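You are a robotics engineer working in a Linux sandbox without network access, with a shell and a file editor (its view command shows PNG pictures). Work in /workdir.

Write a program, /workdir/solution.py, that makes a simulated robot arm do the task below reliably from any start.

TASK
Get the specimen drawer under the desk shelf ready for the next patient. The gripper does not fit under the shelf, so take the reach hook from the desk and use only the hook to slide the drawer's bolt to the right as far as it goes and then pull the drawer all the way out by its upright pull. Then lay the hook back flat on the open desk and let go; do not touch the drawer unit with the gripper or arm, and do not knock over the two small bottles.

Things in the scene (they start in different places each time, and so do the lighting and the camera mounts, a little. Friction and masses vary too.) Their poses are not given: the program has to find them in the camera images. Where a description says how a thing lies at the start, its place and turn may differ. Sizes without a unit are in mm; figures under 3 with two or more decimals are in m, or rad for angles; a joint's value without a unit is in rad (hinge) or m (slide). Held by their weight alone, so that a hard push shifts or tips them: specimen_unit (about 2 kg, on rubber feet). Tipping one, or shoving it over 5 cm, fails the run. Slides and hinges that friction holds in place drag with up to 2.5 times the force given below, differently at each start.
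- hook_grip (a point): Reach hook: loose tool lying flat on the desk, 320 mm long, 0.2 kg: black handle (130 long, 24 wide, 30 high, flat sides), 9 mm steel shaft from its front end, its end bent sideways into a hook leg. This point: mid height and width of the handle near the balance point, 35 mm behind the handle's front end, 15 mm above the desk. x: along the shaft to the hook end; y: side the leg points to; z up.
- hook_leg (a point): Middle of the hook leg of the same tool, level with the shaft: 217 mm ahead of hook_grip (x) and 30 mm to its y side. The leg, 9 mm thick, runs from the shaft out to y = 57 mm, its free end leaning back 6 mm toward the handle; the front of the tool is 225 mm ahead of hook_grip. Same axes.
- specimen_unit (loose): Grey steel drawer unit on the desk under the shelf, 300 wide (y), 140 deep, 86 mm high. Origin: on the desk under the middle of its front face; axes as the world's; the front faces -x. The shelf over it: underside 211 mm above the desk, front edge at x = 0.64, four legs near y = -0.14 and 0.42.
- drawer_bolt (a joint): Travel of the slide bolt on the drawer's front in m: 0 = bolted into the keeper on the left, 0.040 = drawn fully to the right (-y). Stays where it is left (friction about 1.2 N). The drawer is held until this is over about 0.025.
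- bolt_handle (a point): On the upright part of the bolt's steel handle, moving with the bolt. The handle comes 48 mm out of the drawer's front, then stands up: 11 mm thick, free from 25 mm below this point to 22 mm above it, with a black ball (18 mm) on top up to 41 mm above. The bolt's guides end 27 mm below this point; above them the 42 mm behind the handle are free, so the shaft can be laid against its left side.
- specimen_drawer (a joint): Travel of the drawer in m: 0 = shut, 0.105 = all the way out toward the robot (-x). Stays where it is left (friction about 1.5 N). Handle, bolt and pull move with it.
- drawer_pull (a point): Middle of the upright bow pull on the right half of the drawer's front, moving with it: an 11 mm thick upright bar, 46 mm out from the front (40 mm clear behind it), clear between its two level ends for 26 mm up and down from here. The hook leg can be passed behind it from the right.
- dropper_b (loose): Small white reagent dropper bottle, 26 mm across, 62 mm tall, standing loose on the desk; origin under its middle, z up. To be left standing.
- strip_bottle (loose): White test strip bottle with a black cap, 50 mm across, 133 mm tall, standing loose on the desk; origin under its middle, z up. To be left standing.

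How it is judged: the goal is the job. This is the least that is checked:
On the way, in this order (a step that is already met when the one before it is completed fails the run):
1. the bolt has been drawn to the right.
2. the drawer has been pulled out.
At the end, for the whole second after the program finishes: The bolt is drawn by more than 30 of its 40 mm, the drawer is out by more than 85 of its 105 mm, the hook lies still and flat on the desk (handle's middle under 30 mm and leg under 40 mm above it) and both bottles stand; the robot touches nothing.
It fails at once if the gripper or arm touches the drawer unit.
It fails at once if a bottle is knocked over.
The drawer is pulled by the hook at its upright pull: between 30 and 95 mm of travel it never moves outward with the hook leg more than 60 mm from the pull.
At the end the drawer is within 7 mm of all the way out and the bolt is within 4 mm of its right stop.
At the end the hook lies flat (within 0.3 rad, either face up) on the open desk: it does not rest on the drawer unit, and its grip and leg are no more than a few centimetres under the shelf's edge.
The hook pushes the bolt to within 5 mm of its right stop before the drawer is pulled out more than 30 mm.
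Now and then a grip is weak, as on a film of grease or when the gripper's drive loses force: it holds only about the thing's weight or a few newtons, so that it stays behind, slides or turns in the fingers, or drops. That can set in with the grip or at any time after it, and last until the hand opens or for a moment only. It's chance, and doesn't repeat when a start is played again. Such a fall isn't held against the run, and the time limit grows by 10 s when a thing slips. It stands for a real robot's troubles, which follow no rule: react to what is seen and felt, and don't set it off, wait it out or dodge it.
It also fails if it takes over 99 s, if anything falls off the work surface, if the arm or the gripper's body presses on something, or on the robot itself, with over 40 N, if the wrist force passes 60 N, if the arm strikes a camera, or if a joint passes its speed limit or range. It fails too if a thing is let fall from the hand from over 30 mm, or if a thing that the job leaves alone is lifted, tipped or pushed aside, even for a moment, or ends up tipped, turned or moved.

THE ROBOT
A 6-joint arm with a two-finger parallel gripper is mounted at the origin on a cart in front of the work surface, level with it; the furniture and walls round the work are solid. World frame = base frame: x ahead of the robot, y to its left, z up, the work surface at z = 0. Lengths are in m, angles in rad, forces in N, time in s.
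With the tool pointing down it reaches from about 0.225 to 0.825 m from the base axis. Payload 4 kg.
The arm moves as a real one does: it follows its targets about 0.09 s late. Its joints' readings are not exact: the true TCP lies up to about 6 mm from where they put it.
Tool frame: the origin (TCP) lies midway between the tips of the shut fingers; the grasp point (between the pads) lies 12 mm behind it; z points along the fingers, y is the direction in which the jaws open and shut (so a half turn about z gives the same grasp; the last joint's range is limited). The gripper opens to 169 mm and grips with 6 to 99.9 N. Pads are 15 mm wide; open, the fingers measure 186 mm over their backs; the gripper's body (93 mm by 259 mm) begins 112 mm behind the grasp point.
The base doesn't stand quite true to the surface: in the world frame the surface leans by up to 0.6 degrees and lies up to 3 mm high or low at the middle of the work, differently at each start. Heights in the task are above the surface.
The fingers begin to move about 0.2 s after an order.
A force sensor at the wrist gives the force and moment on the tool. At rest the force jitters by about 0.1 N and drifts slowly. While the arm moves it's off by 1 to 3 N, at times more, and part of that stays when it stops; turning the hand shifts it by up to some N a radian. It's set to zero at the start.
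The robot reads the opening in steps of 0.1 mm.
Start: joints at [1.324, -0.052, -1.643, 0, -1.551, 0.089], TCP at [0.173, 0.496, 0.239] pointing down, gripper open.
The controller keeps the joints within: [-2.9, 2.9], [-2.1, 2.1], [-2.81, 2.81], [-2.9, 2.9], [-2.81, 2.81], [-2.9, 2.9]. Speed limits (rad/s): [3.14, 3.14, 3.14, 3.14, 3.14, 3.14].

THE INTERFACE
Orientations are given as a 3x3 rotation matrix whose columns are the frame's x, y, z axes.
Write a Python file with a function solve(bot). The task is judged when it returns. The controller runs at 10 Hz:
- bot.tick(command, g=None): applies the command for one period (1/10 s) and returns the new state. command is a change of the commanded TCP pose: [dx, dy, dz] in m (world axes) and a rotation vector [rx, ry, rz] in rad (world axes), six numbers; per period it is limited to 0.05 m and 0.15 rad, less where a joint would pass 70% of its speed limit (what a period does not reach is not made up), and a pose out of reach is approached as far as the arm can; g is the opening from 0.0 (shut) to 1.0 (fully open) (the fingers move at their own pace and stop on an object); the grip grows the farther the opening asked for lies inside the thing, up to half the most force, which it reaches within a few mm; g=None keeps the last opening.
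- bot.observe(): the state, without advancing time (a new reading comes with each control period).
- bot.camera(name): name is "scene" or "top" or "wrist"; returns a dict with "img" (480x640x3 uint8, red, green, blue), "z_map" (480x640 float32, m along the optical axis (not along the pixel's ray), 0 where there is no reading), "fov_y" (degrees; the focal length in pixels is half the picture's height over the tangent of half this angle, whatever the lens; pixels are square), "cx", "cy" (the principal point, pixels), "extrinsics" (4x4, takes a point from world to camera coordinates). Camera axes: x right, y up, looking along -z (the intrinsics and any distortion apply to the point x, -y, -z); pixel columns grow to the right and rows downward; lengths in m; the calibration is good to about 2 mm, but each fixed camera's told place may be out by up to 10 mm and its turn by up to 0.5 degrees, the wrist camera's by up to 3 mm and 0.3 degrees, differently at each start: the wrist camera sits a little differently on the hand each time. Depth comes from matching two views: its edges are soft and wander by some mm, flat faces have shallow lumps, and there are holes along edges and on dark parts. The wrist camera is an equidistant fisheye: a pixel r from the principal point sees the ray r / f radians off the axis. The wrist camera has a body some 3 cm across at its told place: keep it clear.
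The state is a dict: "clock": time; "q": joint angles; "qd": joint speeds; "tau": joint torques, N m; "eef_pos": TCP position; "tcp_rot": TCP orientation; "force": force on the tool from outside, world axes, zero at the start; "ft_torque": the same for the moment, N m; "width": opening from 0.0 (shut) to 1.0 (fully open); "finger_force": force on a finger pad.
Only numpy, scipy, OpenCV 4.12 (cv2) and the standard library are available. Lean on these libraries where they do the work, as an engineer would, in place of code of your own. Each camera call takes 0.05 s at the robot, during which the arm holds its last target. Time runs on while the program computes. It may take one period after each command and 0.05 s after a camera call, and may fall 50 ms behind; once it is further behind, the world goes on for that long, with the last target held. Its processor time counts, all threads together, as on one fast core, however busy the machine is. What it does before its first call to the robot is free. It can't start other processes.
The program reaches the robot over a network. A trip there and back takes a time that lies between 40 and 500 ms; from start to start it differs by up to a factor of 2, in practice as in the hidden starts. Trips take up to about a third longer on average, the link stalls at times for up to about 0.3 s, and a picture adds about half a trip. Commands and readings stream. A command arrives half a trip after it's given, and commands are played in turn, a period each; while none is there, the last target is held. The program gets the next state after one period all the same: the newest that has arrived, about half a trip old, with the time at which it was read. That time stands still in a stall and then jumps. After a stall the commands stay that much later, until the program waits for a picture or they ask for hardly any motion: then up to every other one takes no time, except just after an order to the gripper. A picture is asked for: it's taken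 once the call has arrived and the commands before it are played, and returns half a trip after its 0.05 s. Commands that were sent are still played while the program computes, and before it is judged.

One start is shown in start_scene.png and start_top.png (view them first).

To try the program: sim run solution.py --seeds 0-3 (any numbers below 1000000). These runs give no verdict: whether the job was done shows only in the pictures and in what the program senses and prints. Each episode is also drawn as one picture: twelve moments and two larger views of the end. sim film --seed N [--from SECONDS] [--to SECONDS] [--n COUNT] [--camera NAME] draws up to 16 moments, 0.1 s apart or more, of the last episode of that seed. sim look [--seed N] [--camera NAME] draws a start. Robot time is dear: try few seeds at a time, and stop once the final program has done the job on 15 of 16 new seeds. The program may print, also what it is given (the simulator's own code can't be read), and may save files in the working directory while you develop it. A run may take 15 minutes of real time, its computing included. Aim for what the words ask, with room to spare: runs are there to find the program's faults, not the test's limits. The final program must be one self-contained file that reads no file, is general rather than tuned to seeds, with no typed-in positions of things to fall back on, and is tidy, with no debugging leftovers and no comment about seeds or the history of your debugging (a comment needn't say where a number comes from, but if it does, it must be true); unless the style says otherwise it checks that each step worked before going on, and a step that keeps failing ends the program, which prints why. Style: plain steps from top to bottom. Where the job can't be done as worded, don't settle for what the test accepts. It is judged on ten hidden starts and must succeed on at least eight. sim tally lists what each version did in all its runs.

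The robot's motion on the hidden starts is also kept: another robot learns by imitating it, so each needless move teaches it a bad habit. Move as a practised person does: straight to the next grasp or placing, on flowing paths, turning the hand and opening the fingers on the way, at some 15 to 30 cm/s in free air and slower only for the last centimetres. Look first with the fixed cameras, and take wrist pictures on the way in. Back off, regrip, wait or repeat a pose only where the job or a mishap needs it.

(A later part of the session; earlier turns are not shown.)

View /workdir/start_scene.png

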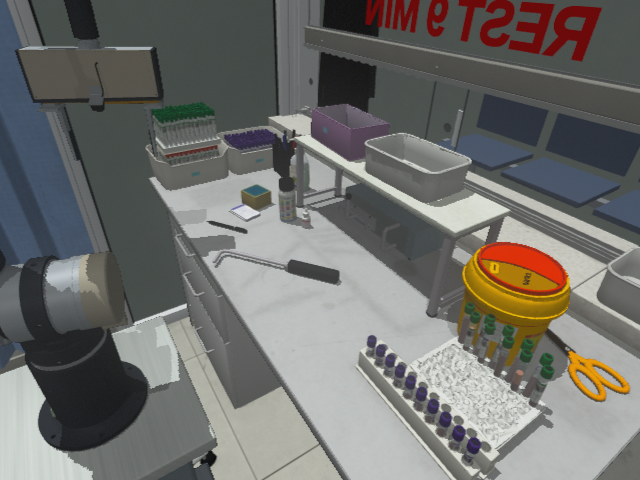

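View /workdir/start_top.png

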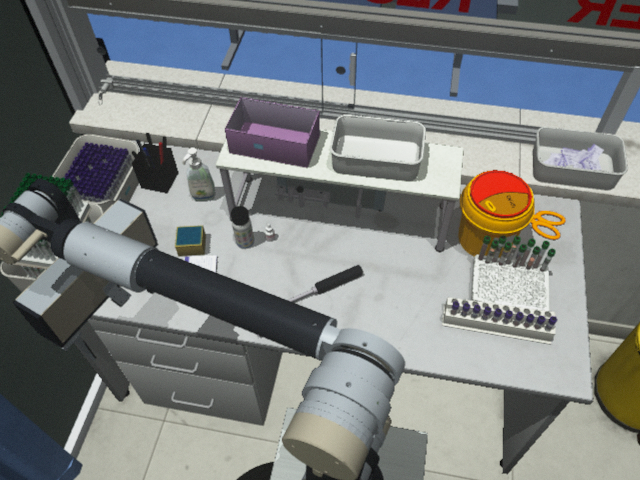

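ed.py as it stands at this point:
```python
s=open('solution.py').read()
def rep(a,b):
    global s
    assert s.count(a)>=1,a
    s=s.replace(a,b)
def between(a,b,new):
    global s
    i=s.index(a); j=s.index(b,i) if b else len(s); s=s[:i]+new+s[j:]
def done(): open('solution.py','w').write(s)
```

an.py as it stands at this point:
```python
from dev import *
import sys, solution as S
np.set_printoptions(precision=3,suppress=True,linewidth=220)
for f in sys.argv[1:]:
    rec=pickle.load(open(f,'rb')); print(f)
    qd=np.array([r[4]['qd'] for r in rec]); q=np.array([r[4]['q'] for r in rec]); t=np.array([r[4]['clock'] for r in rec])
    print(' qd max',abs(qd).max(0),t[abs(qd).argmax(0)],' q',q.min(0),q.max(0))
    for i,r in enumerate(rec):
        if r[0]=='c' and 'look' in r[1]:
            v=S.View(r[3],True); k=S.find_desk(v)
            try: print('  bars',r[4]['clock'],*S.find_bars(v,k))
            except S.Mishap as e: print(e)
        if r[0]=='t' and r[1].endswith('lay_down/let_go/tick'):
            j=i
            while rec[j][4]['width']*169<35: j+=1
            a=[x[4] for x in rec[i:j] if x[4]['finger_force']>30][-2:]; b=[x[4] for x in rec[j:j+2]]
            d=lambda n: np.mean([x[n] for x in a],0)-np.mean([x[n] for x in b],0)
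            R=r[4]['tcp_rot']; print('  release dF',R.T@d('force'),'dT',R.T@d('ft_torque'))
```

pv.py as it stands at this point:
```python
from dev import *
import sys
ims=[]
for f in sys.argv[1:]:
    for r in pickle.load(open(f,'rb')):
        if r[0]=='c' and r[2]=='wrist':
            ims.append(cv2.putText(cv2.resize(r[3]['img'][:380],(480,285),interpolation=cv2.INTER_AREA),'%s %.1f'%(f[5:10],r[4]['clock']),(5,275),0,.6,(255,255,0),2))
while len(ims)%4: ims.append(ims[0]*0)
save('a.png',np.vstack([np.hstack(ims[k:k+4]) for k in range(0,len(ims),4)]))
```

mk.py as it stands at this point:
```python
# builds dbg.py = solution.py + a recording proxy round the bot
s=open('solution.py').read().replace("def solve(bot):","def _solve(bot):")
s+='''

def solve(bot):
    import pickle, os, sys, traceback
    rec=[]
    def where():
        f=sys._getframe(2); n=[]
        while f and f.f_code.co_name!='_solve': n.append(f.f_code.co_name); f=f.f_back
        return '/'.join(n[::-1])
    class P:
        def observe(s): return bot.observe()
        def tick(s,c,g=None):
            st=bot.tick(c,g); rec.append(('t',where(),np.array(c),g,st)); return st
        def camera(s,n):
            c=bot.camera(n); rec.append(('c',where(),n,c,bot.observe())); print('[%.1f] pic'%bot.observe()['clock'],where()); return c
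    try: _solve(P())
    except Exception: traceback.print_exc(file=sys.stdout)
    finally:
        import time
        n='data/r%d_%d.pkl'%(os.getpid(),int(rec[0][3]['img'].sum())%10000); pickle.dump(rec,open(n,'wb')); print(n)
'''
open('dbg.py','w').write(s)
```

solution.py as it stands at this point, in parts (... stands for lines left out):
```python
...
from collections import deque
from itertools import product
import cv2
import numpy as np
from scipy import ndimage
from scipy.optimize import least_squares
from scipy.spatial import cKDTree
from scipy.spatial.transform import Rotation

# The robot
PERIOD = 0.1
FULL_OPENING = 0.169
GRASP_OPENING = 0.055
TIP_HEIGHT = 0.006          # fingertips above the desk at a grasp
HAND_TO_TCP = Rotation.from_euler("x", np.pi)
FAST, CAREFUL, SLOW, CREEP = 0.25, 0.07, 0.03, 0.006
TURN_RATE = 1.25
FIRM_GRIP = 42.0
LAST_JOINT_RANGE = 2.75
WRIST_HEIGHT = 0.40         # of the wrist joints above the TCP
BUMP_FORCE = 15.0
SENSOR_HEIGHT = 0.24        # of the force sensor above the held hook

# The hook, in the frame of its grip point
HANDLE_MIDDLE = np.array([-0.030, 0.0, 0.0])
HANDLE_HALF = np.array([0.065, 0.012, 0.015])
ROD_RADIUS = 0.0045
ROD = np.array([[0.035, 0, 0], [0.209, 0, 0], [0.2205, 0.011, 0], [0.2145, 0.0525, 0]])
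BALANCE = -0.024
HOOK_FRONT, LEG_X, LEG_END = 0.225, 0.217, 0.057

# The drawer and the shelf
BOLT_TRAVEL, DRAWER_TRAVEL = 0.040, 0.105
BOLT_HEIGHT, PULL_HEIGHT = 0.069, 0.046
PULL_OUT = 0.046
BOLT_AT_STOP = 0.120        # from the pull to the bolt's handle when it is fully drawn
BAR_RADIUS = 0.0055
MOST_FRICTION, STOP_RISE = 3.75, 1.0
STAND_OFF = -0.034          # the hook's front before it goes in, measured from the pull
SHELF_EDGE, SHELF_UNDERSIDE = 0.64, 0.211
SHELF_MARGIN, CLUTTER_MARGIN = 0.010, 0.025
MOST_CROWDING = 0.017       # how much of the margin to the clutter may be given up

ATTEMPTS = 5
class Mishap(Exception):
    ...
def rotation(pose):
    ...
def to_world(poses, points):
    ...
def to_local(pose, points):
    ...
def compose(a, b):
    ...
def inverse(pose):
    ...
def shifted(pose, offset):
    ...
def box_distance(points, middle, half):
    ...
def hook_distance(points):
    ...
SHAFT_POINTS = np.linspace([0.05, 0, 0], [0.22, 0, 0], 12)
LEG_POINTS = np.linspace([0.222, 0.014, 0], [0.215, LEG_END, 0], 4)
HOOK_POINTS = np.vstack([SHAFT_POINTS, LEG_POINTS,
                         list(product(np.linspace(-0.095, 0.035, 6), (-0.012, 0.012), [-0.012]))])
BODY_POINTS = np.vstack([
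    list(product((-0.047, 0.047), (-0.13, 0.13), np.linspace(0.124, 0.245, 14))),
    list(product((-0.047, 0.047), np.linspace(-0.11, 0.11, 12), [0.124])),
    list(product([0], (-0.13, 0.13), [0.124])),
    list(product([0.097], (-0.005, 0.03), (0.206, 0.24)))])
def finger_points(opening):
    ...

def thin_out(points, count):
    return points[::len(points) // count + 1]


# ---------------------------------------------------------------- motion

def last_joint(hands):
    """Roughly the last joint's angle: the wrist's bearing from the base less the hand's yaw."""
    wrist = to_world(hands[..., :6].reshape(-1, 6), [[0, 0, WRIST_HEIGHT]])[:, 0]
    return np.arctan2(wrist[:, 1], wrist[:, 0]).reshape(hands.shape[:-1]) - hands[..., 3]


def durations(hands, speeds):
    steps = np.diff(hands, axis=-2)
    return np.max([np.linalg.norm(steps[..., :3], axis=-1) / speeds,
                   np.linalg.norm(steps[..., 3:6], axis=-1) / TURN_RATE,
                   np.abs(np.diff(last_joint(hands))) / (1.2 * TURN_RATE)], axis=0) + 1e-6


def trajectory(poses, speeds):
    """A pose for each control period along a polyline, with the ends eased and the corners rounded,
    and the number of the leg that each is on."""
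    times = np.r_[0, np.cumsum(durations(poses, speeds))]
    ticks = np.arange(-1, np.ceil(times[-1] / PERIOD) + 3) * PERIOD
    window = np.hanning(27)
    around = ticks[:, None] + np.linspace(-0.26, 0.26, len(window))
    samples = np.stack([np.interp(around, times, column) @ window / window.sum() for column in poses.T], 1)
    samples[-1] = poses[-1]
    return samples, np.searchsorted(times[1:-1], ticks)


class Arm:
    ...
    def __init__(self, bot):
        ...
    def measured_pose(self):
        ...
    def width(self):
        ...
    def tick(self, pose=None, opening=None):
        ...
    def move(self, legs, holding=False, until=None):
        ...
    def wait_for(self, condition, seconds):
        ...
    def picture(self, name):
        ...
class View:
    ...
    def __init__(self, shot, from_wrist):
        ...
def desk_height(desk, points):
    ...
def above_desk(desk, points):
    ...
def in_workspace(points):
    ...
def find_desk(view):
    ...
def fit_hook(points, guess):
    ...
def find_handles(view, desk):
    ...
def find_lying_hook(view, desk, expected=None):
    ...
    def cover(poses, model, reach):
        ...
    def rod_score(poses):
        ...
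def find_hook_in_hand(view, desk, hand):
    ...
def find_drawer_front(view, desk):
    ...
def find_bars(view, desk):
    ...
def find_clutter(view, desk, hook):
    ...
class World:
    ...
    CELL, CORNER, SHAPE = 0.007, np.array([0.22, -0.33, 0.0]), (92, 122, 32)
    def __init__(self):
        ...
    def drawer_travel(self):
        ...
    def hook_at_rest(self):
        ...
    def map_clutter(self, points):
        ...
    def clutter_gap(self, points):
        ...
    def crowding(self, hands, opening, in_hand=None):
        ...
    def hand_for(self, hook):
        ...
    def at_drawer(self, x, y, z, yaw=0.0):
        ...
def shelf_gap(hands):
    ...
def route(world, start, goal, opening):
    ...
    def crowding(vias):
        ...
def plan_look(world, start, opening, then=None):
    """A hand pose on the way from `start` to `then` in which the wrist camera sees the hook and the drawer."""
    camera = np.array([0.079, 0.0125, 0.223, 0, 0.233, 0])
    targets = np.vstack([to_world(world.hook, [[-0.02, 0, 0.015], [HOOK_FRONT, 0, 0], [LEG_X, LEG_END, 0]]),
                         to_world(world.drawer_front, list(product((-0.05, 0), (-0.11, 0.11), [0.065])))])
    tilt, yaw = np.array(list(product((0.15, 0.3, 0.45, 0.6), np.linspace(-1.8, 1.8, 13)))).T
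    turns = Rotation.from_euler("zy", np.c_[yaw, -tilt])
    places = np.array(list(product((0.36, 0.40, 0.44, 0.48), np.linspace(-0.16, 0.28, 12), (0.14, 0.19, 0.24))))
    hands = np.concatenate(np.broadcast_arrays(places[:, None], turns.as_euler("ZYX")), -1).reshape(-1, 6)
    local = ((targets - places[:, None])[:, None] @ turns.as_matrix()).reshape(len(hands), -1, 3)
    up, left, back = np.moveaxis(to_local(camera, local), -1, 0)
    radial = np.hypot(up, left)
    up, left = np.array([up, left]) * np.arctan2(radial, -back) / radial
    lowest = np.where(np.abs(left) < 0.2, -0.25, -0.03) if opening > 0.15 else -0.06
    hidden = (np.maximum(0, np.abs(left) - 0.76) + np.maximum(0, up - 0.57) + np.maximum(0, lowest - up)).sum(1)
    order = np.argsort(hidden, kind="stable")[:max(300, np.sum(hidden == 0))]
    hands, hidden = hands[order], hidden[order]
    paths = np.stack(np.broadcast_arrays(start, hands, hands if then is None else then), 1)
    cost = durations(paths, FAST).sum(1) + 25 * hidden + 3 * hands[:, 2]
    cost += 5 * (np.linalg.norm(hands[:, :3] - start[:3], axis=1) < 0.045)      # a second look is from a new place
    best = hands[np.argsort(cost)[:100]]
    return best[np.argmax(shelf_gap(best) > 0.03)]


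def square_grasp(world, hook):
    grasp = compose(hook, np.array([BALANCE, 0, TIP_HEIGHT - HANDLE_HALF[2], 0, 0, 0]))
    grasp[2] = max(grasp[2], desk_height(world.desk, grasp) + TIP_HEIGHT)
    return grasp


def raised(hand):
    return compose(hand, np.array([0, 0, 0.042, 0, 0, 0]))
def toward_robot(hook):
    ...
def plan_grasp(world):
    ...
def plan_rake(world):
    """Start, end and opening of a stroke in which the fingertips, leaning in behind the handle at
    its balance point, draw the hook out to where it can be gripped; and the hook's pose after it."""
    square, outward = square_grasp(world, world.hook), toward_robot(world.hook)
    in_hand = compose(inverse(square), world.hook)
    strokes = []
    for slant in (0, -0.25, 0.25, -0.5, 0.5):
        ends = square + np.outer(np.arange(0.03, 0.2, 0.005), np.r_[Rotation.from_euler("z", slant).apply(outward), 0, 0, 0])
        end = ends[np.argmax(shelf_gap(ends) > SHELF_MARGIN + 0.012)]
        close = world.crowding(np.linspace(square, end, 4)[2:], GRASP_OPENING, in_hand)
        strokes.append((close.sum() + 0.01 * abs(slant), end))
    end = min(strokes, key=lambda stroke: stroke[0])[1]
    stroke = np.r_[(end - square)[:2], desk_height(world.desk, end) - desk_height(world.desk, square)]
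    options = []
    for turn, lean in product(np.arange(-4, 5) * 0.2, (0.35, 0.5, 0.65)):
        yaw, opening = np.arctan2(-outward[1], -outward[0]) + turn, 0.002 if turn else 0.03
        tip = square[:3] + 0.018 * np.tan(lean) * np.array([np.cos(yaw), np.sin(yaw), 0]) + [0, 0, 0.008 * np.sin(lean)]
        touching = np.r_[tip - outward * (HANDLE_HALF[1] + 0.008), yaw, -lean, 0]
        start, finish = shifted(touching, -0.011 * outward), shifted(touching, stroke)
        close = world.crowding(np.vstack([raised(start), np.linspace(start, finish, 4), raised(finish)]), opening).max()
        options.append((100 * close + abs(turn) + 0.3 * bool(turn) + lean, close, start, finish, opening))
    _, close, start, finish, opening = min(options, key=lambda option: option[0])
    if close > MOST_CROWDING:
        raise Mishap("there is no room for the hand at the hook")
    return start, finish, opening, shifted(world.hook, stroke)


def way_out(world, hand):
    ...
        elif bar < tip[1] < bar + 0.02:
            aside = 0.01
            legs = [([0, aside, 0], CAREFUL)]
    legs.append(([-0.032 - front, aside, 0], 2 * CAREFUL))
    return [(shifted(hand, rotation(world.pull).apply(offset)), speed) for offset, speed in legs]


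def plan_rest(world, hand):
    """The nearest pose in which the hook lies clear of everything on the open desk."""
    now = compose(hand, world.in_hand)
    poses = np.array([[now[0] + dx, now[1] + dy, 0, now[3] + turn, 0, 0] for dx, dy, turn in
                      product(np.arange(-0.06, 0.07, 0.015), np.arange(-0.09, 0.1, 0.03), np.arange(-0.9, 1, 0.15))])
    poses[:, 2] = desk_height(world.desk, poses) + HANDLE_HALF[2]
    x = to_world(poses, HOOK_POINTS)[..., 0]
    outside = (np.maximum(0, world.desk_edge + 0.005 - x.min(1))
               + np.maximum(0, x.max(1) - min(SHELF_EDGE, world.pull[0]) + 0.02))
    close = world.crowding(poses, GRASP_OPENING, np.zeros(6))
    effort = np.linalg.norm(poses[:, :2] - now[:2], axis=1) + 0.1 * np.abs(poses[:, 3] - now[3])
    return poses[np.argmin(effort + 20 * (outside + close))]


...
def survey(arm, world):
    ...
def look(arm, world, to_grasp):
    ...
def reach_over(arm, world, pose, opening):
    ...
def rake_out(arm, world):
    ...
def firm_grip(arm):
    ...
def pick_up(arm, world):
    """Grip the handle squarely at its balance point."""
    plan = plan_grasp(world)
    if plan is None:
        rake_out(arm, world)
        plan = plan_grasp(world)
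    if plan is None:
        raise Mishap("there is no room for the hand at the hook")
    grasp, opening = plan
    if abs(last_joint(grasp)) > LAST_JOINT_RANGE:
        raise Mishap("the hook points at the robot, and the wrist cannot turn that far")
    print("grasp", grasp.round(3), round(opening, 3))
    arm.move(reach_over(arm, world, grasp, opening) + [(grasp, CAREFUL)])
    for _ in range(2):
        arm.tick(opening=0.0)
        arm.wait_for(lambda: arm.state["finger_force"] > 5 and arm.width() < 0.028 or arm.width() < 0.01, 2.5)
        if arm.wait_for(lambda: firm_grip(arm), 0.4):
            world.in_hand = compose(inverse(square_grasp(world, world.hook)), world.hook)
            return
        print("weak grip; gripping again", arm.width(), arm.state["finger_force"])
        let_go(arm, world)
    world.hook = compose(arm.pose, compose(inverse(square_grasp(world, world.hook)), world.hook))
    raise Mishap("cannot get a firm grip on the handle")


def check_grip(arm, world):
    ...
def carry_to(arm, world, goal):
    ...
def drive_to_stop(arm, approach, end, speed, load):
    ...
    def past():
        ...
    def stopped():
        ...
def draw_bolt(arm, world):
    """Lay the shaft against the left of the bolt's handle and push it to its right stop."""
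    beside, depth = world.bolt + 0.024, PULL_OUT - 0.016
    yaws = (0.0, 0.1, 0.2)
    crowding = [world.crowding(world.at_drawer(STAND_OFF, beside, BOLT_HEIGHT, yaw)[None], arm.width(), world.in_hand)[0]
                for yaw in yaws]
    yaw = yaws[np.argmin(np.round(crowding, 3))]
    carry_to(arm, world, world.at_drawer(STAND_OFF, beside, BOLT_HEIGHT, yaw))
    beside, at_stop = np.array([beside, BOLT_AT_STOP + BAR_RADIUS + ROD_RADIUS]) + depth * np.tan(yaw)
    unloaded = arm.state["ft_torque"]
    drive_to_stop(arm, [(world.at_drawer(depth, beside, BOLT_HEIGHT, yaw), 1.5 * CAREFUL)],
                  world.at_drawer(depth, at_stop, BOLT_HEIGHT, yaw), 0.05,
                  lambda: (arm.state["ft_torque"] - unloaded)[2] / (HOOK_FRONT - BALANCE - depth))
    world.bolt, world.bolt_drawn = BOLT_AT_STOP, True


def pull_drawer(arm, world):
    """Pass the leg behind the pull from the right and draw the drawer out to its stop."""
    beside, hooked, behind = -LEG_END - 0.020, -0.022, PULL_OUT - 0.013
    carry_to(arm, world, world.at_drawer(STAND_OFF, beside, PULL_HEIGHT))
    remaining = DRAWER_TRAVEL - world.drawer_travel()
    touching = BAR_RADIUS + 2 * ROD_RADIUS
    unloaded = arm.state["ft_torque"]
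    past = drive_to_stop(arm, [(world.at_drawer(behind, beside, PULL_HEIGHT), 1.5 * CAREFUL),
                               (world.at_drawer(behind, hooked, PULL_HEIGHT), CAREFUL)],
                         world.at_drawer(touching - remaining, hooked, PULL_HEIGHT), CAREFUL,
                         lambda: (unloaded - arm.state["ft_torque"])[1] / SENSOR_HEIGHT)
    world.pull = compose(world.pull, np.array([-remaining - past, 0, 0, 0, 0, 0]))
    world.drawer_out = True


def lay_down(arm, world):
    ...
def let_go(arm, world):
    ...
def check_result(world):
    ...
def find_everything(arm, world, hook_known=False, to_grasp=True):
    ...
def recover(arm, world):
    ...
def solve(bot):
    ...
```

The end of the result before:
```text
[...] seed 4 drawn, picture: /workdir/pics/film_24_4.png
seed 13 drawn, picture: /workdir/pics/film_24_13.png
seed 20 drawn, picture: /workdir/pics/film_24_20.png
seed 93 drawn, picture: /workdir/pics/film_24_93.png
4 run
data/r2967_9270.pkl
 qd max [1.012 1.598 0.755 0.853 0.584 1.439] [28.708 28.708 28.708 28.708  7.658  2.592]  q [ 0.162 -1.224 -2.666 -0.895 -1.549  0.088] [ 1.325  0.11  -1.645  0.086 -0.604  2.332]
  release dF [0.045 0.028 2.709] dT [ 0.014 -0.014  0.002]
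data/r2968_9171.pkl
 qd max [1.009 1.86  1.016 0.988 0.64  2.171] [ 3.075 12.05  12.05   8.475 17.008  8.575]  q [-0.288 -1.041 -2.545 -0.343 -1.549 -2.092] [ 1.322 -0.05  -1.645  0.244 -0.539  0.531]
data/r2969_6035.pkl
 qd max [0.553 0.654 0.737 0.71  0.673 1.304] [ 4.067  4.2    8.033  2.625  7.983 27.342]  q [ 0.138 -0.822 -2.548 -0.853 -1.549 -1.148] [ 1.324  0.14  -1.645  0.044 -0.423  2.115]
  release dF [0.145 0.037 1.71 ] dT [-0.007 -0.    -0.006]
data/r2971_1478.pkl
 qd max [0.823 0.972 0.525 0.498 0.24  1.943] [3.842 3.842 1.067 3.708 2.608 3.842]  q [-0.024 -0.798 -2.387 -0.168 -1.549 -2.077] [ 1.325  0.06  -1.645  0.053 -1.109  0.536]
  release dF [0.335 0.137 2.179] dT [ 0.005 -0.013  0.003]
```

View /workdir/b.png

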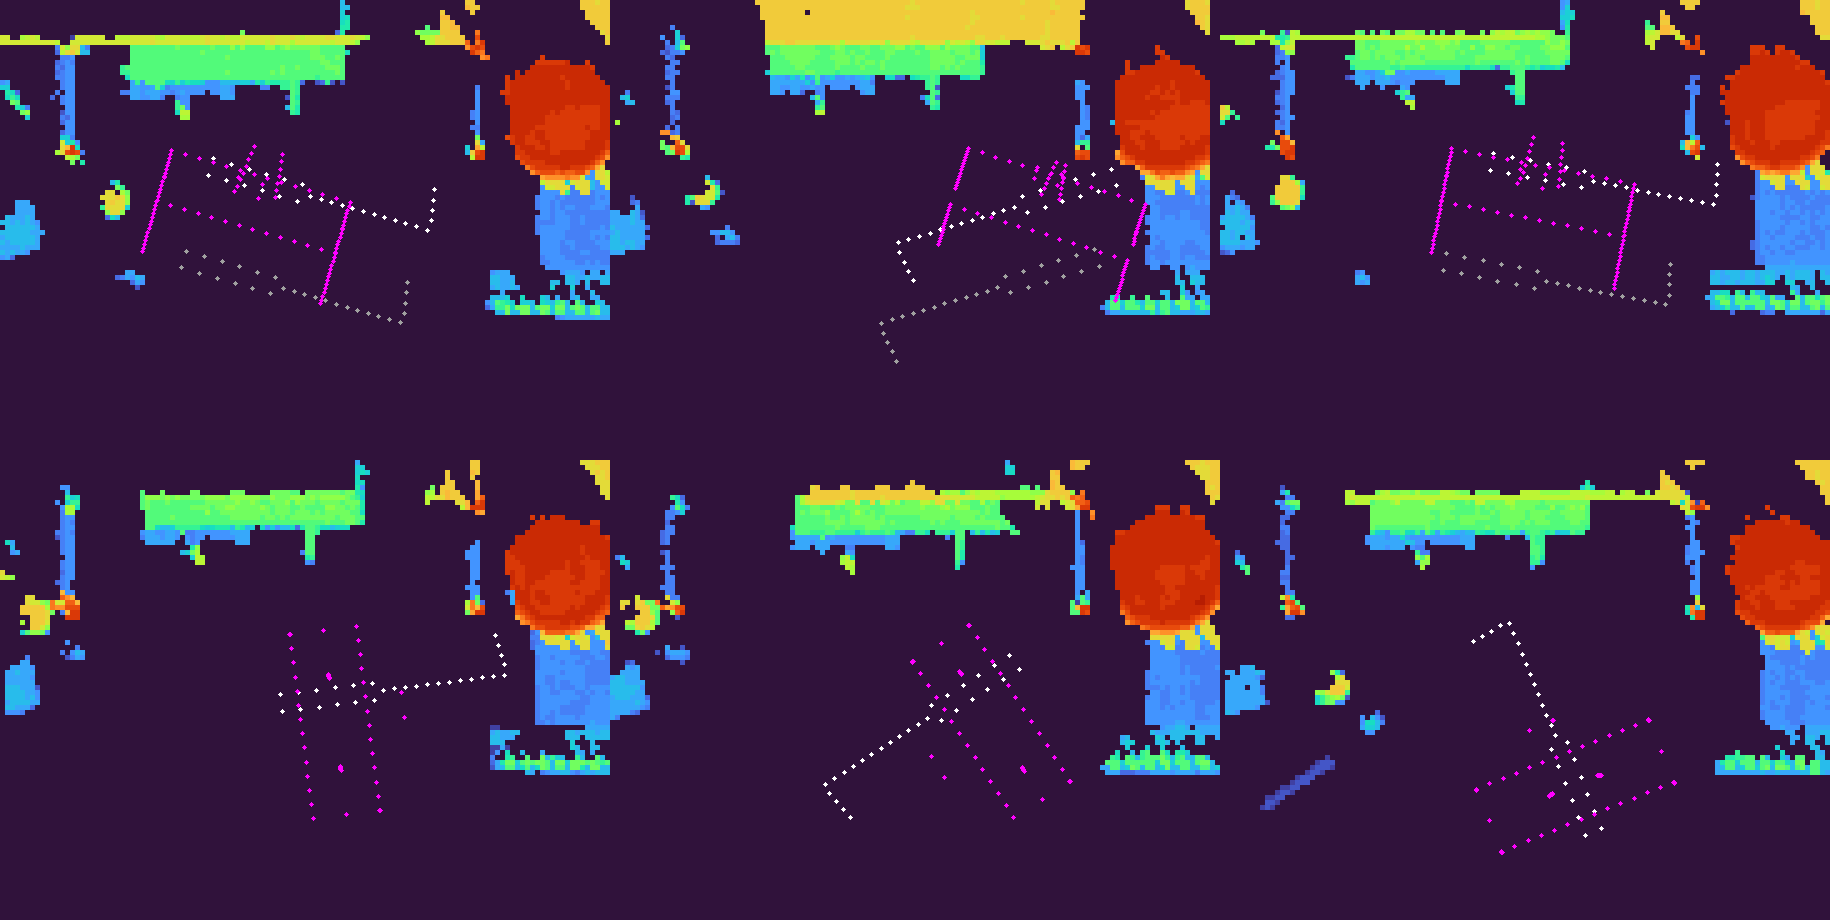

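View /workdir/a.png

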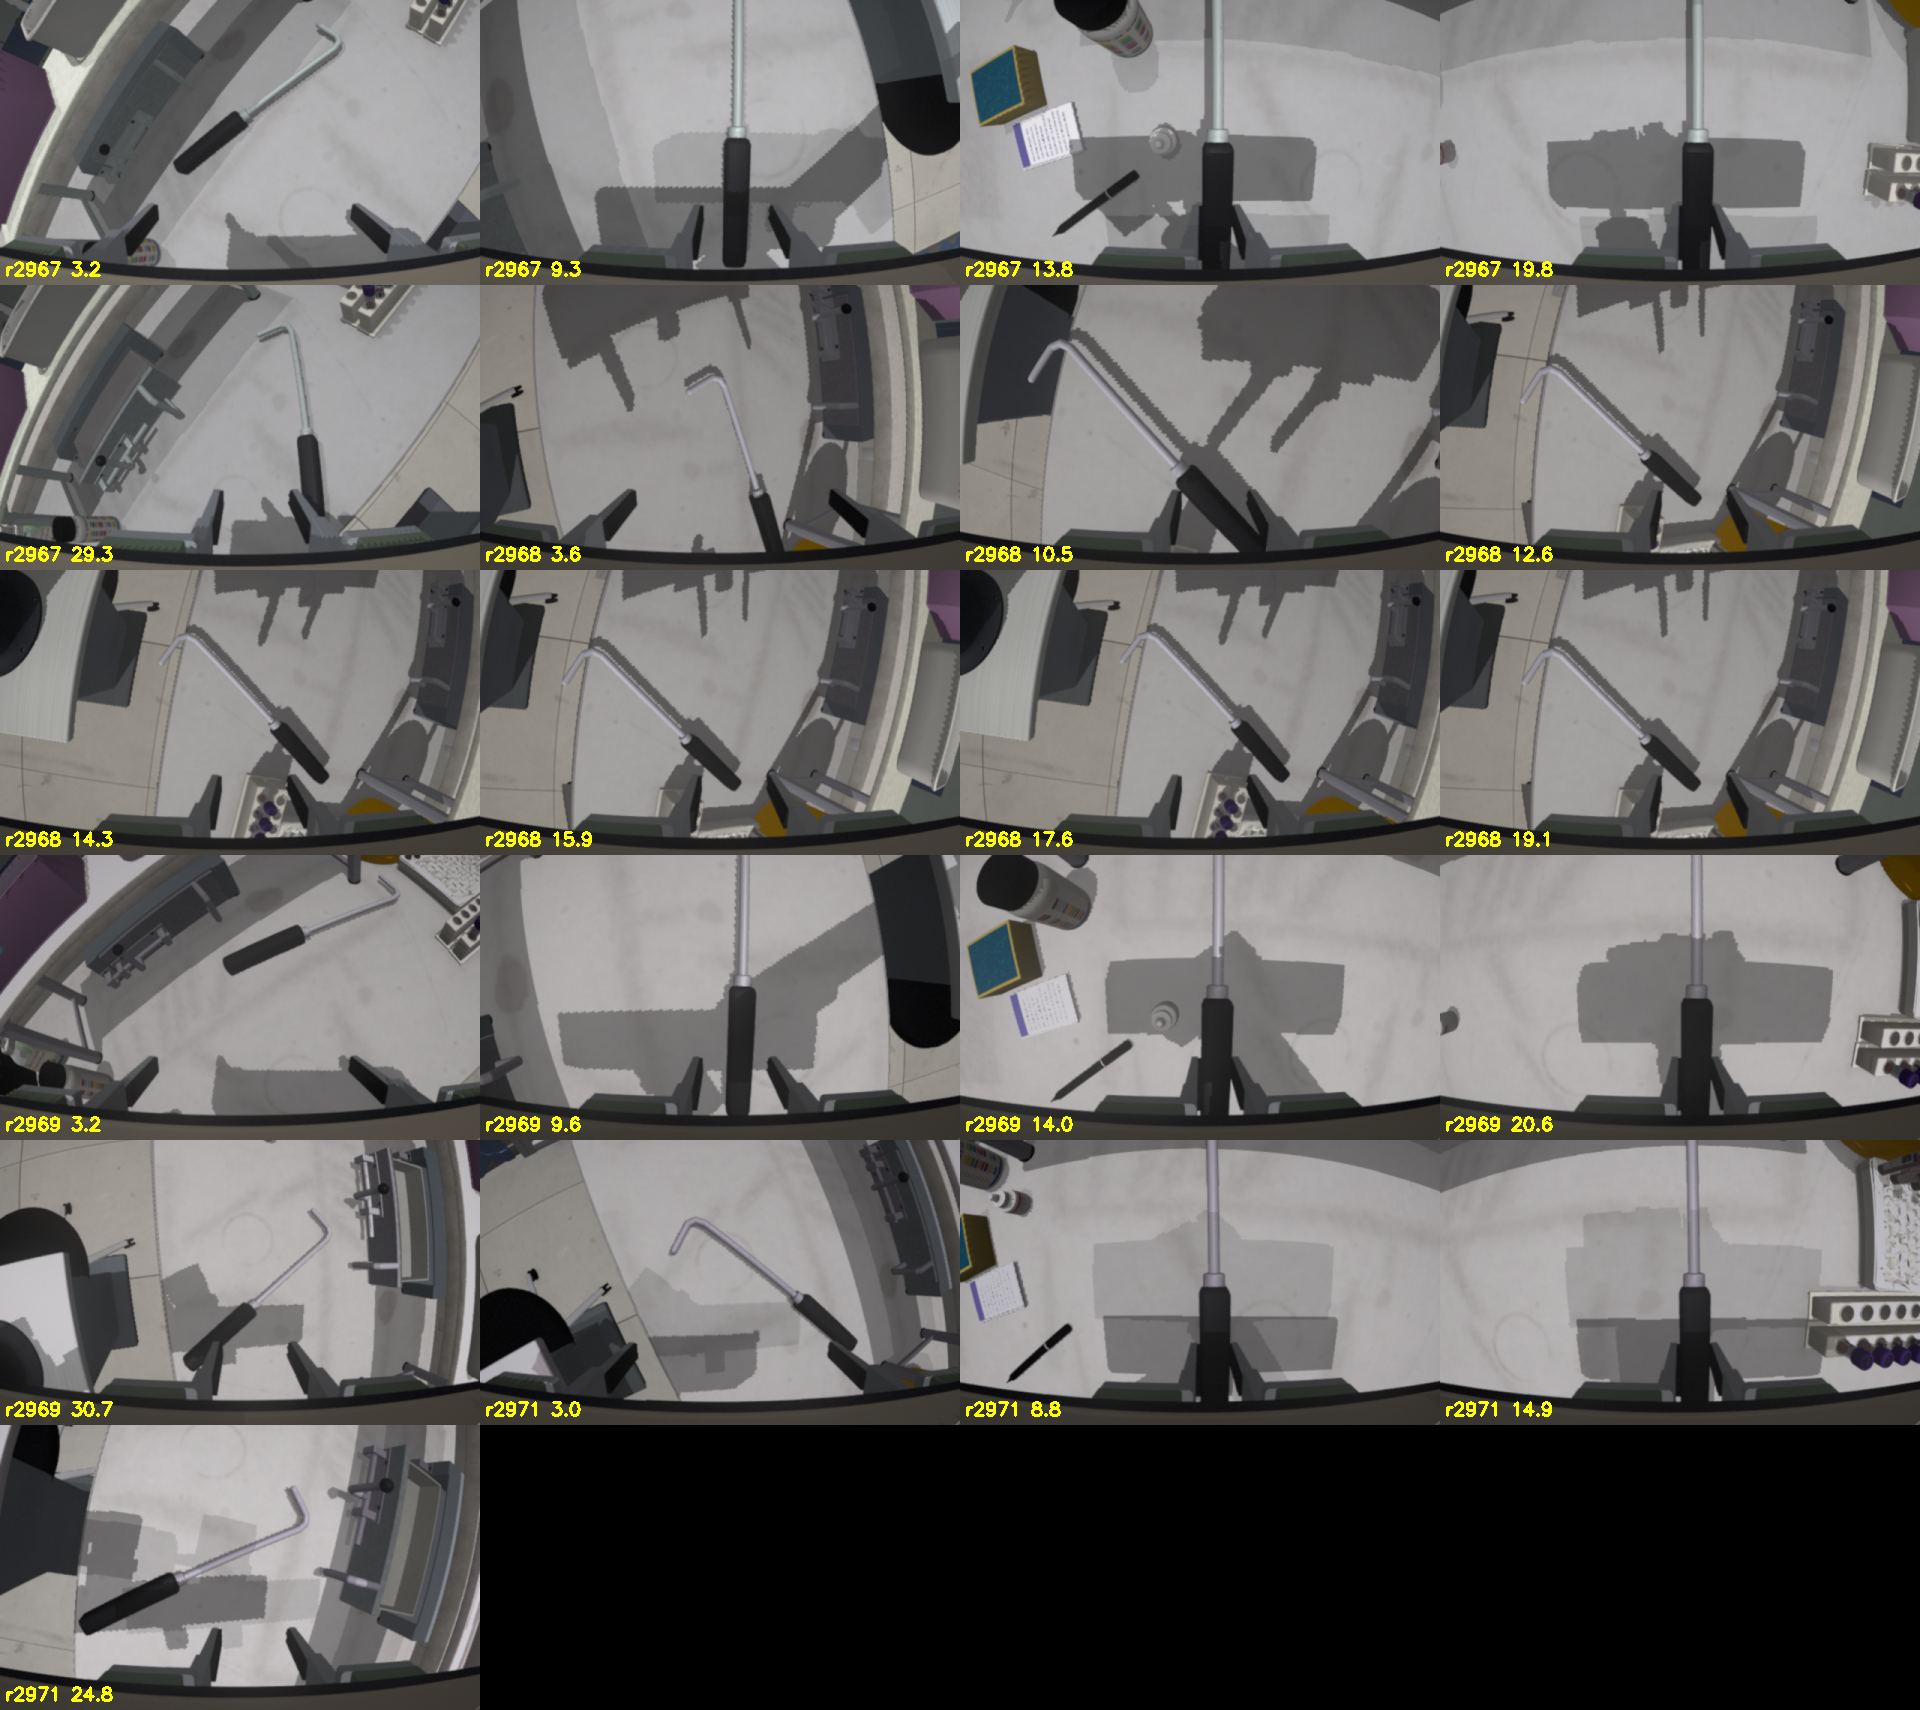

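```bash
cd /workdir; python3 - <<'E'
from ed import *
between("def last_joint","def trajectory",'''def wrist_place(hands):
    return to_world(hands.reshape(-1, 6), [[0, 0, WRIST_HEIGHT]]).reshape(hands.shape[:-1] + (3,))


def last_joint(hands):
    """The last joint's angle, exact for a hand that points down: the first joint's less the hand's yaw."""
    x, y, _ = np.moveaxis(wrist_place(hands), -1, 0)
    return np.arctan2(y, x) + ARM_OFFSET / np.hypot(x, y) - hands[..., 3]


def durations(hands, speeds):
    steps = np.diff(hands, axis=-2)
    return np.max([np.linalg.norm(steps[..., :3], axis=-1) / speeds,
                   np.linalg.norm(steps[..., 3:], axis=-1) / TURN_RATE,
                   np.linalg.norm(np.diff(wrist_place(hands), axis=-2), axis=-1) / WRIST_SPEED,
                   np.abs(np.diff(last_joint(hands))) / (1.1 * TURN_RATE)], axis=0) + 1e-6


''')
rep("LAST_JOINT_RANGE = 2.75","WRIST_SPEED = 0.32\nLAST_JOINT_RANGE = 2.83\nARM_OFFSET = 0.047          # of the arm's plane from the base axis")
rep("0.25, 0.07, 0.03, 0.006","0.25, 0.07, 0.03, 0.005")
rep("    order = np.argsort(hidden, kind","    hidden += 10 * np.maximum(0, 0.22 - np.linalg.norm(wrist_place(hands)[:, :2], axis=1))     # elbow folded too far\n    order = np.argsort(hidden, kind")
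rep("for slant in (0, -0.25, 0.25, -0.5, 0.5):","for slant in (0, -0.2, 0.2):")
rep("shelf_gap(ends) > SHELF_MARGIN + 0.012","shelf_gap(ends) > SHELF_MARGIN + 0.002")
rep('''    if abs(last_joint(grasp)) > LAST_JOINT_RANGE:
        raise Mishap("the hook points at the robot, and the wrist cannot turn that far")
''','')
rep('''    grasp[2] = max(grasp[2], desk_height(world.desk, grasp) + TIP_HEIGHT)
''','''    grasp[2] = max(grasp[2], desk_height(world.desk, grasp) + TIP_HEIGHT)
    joint = last_joint(grasp)
    grasp[3] += joint - np.clip(joint, -LAST_JOINT_RANGE, LAST_JOINT_RANGE)
''')
rep("def square_grasp(world, hook):\n",'def square_grasp(world, hook):\n    """The hand at the balance point, as square to the handle as the last joint allows."""\n')
rep("touching = BAR_RADIUS + 2 * ROD_RADIUS","touching = BAR_RADIUS + ROD_RADIUS + 0.006      # the bar sits 6 mm behind the front, along the leg")
rep("touching = BAR_RADIUS + ROD_RADIUS + 0.006      # the bar sits 6 mm behind the front, along the leg","touching = BAR_RADIUS + 2 * ROD_RADIUS + 0.0015     # the leg leans back toward the handle")
rep("BOLT_AT_STOP + BAR_RADIUS + ROD_RADIUS])","BOLT_AT_STOP + BAR_RADIUS + ROD_RADIUS - FLEX])")
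rep("MOST_FRICTION, STOP_RISE","FLEX = 0.002                # how far the hook's front gives when it pushes sideways\nMOST_FRICTION, STOP_RISE")
between("    crowding = [world.crowding(world.at_drawer(STAND_OFF","    yaw = yaws",'''    crowding = [world.crowding(np.array([shifted(world.at_drawer(STAND_OFF, beside, BOLT_HEIGHT, yaw), [x, 0, 0])
                                         for x in (0, 0.03, 0.06)]), arm.width(),
                               None).max() for yaw in yaws]
''')
done()
E
python3 - <<'E'
from ed import *
between("    yaws = (0.0, 0.1, 0.2)","    carry_to(arm, world, world.at_drawer(STAND_OFF, beside, BOLT",'''    yaw = slant_for_bolt(world, beside, depth)
''')
rep("def plan_rest",'''def slant_for_bolt(world, beside, depth):
    """The least slant of the hook that keeps its handle and the fingers clear of the bottles."""
    near_part = np.vstack([to_world(world.in_hand, HOOK_POINTS[HOOK_POINTS[:, 0] < 0.13]), finger_points(2 * HANDLE_HALF[1])])
    yaws = (0.0, 0.1, 0.2)
    gaps = [world.clutter_gap(to_world(np.array([world.at_drawer(x, beside, BOLT_HEIGHT, yaw)
                                                 for x in np.linspace(STAND_OFF, depth, 4)]), near_part)).min()
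            for yaw in yaws]
    return yaws[np.argmax(np.minimum(gaps, 0.8 * CLUTTER_MARGIN))]


def plan_rest''')
done()
s=open('mk.py').read()
s=s.replace("s+='''","import sys\ns+='\\nFAULT=%r\\n'%(sys.argv[1:],)\ns+='''")
s=s.replace("""            st=bot.tick(c,g);""","""            w=where()
            if todo and w.startswith(todo[0][0]):
                cnt[0]+=1
                if cnt[0]==int(todo[0][1]): g=0.2; print('INJECT',w,rec[-1][4]['clock'])
                if cnt[0]==int(todo[0][1])+4: g=0.0; todo.pop(0); cnt[0]=0
            st=bot.tick(c,g);""").replace("    rec=[]\n","    rec=[]; todo=[f.split(':') for f in FAULT]; cnt=[0]\n")
open('mk.py','w').write(s)
E
mv data/r* old/; python3 mk.py; sim run dbg.py --seeds 20,56; python3 mk.py draw_bolt/carry:12 draw_bolt/drive:17 pull_drawer/drive:28; sim run dbg.py --seeds 1;  python3 pv.py data/r*; python3 an.py data/r* 2>&1| grep -v bars
```

View /workdir/a.png

```text
seed 20: ran (41.45 s, 0.46 s of it while the program computed)
  peaks (forces smoothed over 0.04 s; joint_speed as a share of its limit): {'wrist_N': 8.57, 'joint_speed': 0.58}
  printed:
    [0.3] pic find_everything/survey/picture
    [3.9] pic find_everything/look/picture
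    [11.0] pic pick_up/rake_out/picture
    raked [ 0.0144  0.0154  0.0075  0.3553  0.0016 -0.    ] [ 0.631 -0.111  0.018 -0.306 -0.5    0.   ] [ 0.516 -0.124  0.017 -0.306 -0.5    0.   ]
    grasp [ 0.483 -0.137  0.013  2.22   0.018  0.006] 0.055
    [16.4] pic draw_bolt/carry_to/check_grip/picture
    in hand [ 0.0234 -0.0005  0.0068  0.0134  0.001   0.    ] 0.0238
    mishap: the grip has gone weak
    [16.8] pic recover/check_grip/picture
    in hand [ 0.0239 -0.      0.007   0.0094 -0.0004 -0.0002] 0.0238
    [20.5] pic recover/find_everything/look/picture
    grasp [ 0.387  0.209  0.01   0.319 -0.005 -0.   ] 0.055
    [24.3] pic draw_bolt/carry_to/check_grip/picture
    in hand [ 0.0225 -0.0014  0.0087  0.0106 -0.0032 -0.0001] 0.0236
    stop True 0.0018 3.8 2.31
    [29.9] pic pull_drawer/carry_to/check_grip/picture
    in hand [ 0.0236  0.0003  0.0098  0.0002 -0.0048  0.0001] 0.0236
    stop True 0.0 3.56 2.35
    [39.9] pic find_everything/look/picture
    seen: bolt drawn 40 mm, drawer out 104 mm
    done
    data/r3069_9171.pkl
seed 56: ran (26.12 s, 0.26 s of it while the program computed)
  peaks (forces smoothed over 0.04 s; joint_speed as a share of its limit): {'wrist_N': 6.7, 'joint_speed': 0.53}
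  printed:
    [0.2] pic find_everything/survey/picture
    [2.4] pic find_everything/look/picture
    grasp [ 0.433 -0.089  0.011  0.363  0.004 -0.   ] 0.055
    [8.0] pic draw_bolt/carry_to/check_grip/picture
    in hand [ 0.0213 -0.0007  0.0067 -0.0015 -0.0056  0.0003] 0.0236
    stop True 0.0036 4.1 2.96
    [14.3] pic pull_drawer/carry_to/check_grip/picture
    in hand [ 0.0214 -0.0005  0.0072  0.0005 -0.006  -0.    ] 0.0236
    stop True 0.0023 3.56 2.22
    [24.7] pic find_everything/look/picture
    seen: bolt drawn 40 mm, drawer out 109 mm
    done
    data/r3070_1475.pkl
seed 20 drawn, picture: /workdir/pics/film_26_20.png
seed 56 drawn, picture: /workdir/pics/film_26_56.png
2 run
seed 1: ran (24.56 s, 0.82 s of it while the program computed)
  peaks (forces smoothed over 0.04 s; joint_speed as a share of its limit): {'wrist_N': 4.03, 'joint_speed': 0.44}
  printed:
    [0.3] pic find_everything/survey/picture
    [3.0] pic find_everything/look/picture
    grasp [0.479 0.081 0.01  1.083 0.004 0.   ] 0.055
    INJECT draw_bolt/carry_to/move/tick 6.4333
    [7.3] pic draw_bolt/carry_to/check_grip/picture
    mishap: the hook is not in the hand
    [7.7] pic recover/check_grip/picture
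    could not put the hook down: the hook is out of the fingers
    [8.8] pic recover/find_everything/survey/picture
    [10.8] pic recover/find_everything/look/picture
    grasp [0.429 0.203 0.01  0.12  0.002 0.   ] 0.055
    [14.5] pic draw_bolt/carry_to/check_grip/picture
    in hand [ 0.0263  0.0022  0.01    0.0089 -0.0013 -0.0002] 0.0236
    INJECT draw_bolt/drive_to_stop/move/tick 16.0833
    mishap: the hook is turning in the fingers
    [16.9] pic recover/check_grip/picture
    could not put the hook down: the hook is not in the hand
    [18.0] pic recover/find_everything/survey/picture
    [19.9] pic recover/find_everything/look/picture
    [20.4] pic recover/find_everything/survey/picture
    [21.5] pic recover/find_everything/look/picture
    [21.9] pic recover/find_everything/survey/picture
    [23.0] pic recover/find_everything/look/picture
    stopping: cannot find the hook
    data/r3107_4718.pkl
seed 1 drawn, picture: /workdir/pics/film_27_1.png
1 run
data/r3069_9171.pkl
 qd max [0.729 0.624 0.484 0.849 0.541 1.814] [ 3.067 39.383  9.45   9.033  6.05   9.125]  q [-0.331 -0.705 -2.434 -0.266 -1.549 -2.382] [ 1.322  0.098 -1.645  0.263 -0.541  1.416]
  release dF [-0.284 -0.226  2.051] dT [ 0.007 -0.01   0.004]
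  release dF [-0.004  0.084  2.429] dT [-0.002  0.018 -0.01 ]
data/r3070_1475.pkl
 qd max [1.231 0.745 0.73  0.799 0.415 1.665] [3.325 1.017 1.017 3.325 1.017 3.325]  q [-0.095 -0.826 -2.42  -0.582 -1.549 -1.776] [ 1.325  0.075 -1.645  0.029 -1.126  1.303]
  release dF [0.044 0.096 1.504] dT [-0.014  0.008 -0.006]
data/r3107_4718.pkl
 qd max [0.531 0.56  0.41  0.372 0.312 1.393] [ 3.842  3.842  1.125  3.733  2.533 10.308]  q [ 0.267 -0.375 -2.123 -0.169 -1.549 -0.819] [ 1.325  0.045 -1.645  0.003 -1.109  0.557]
```

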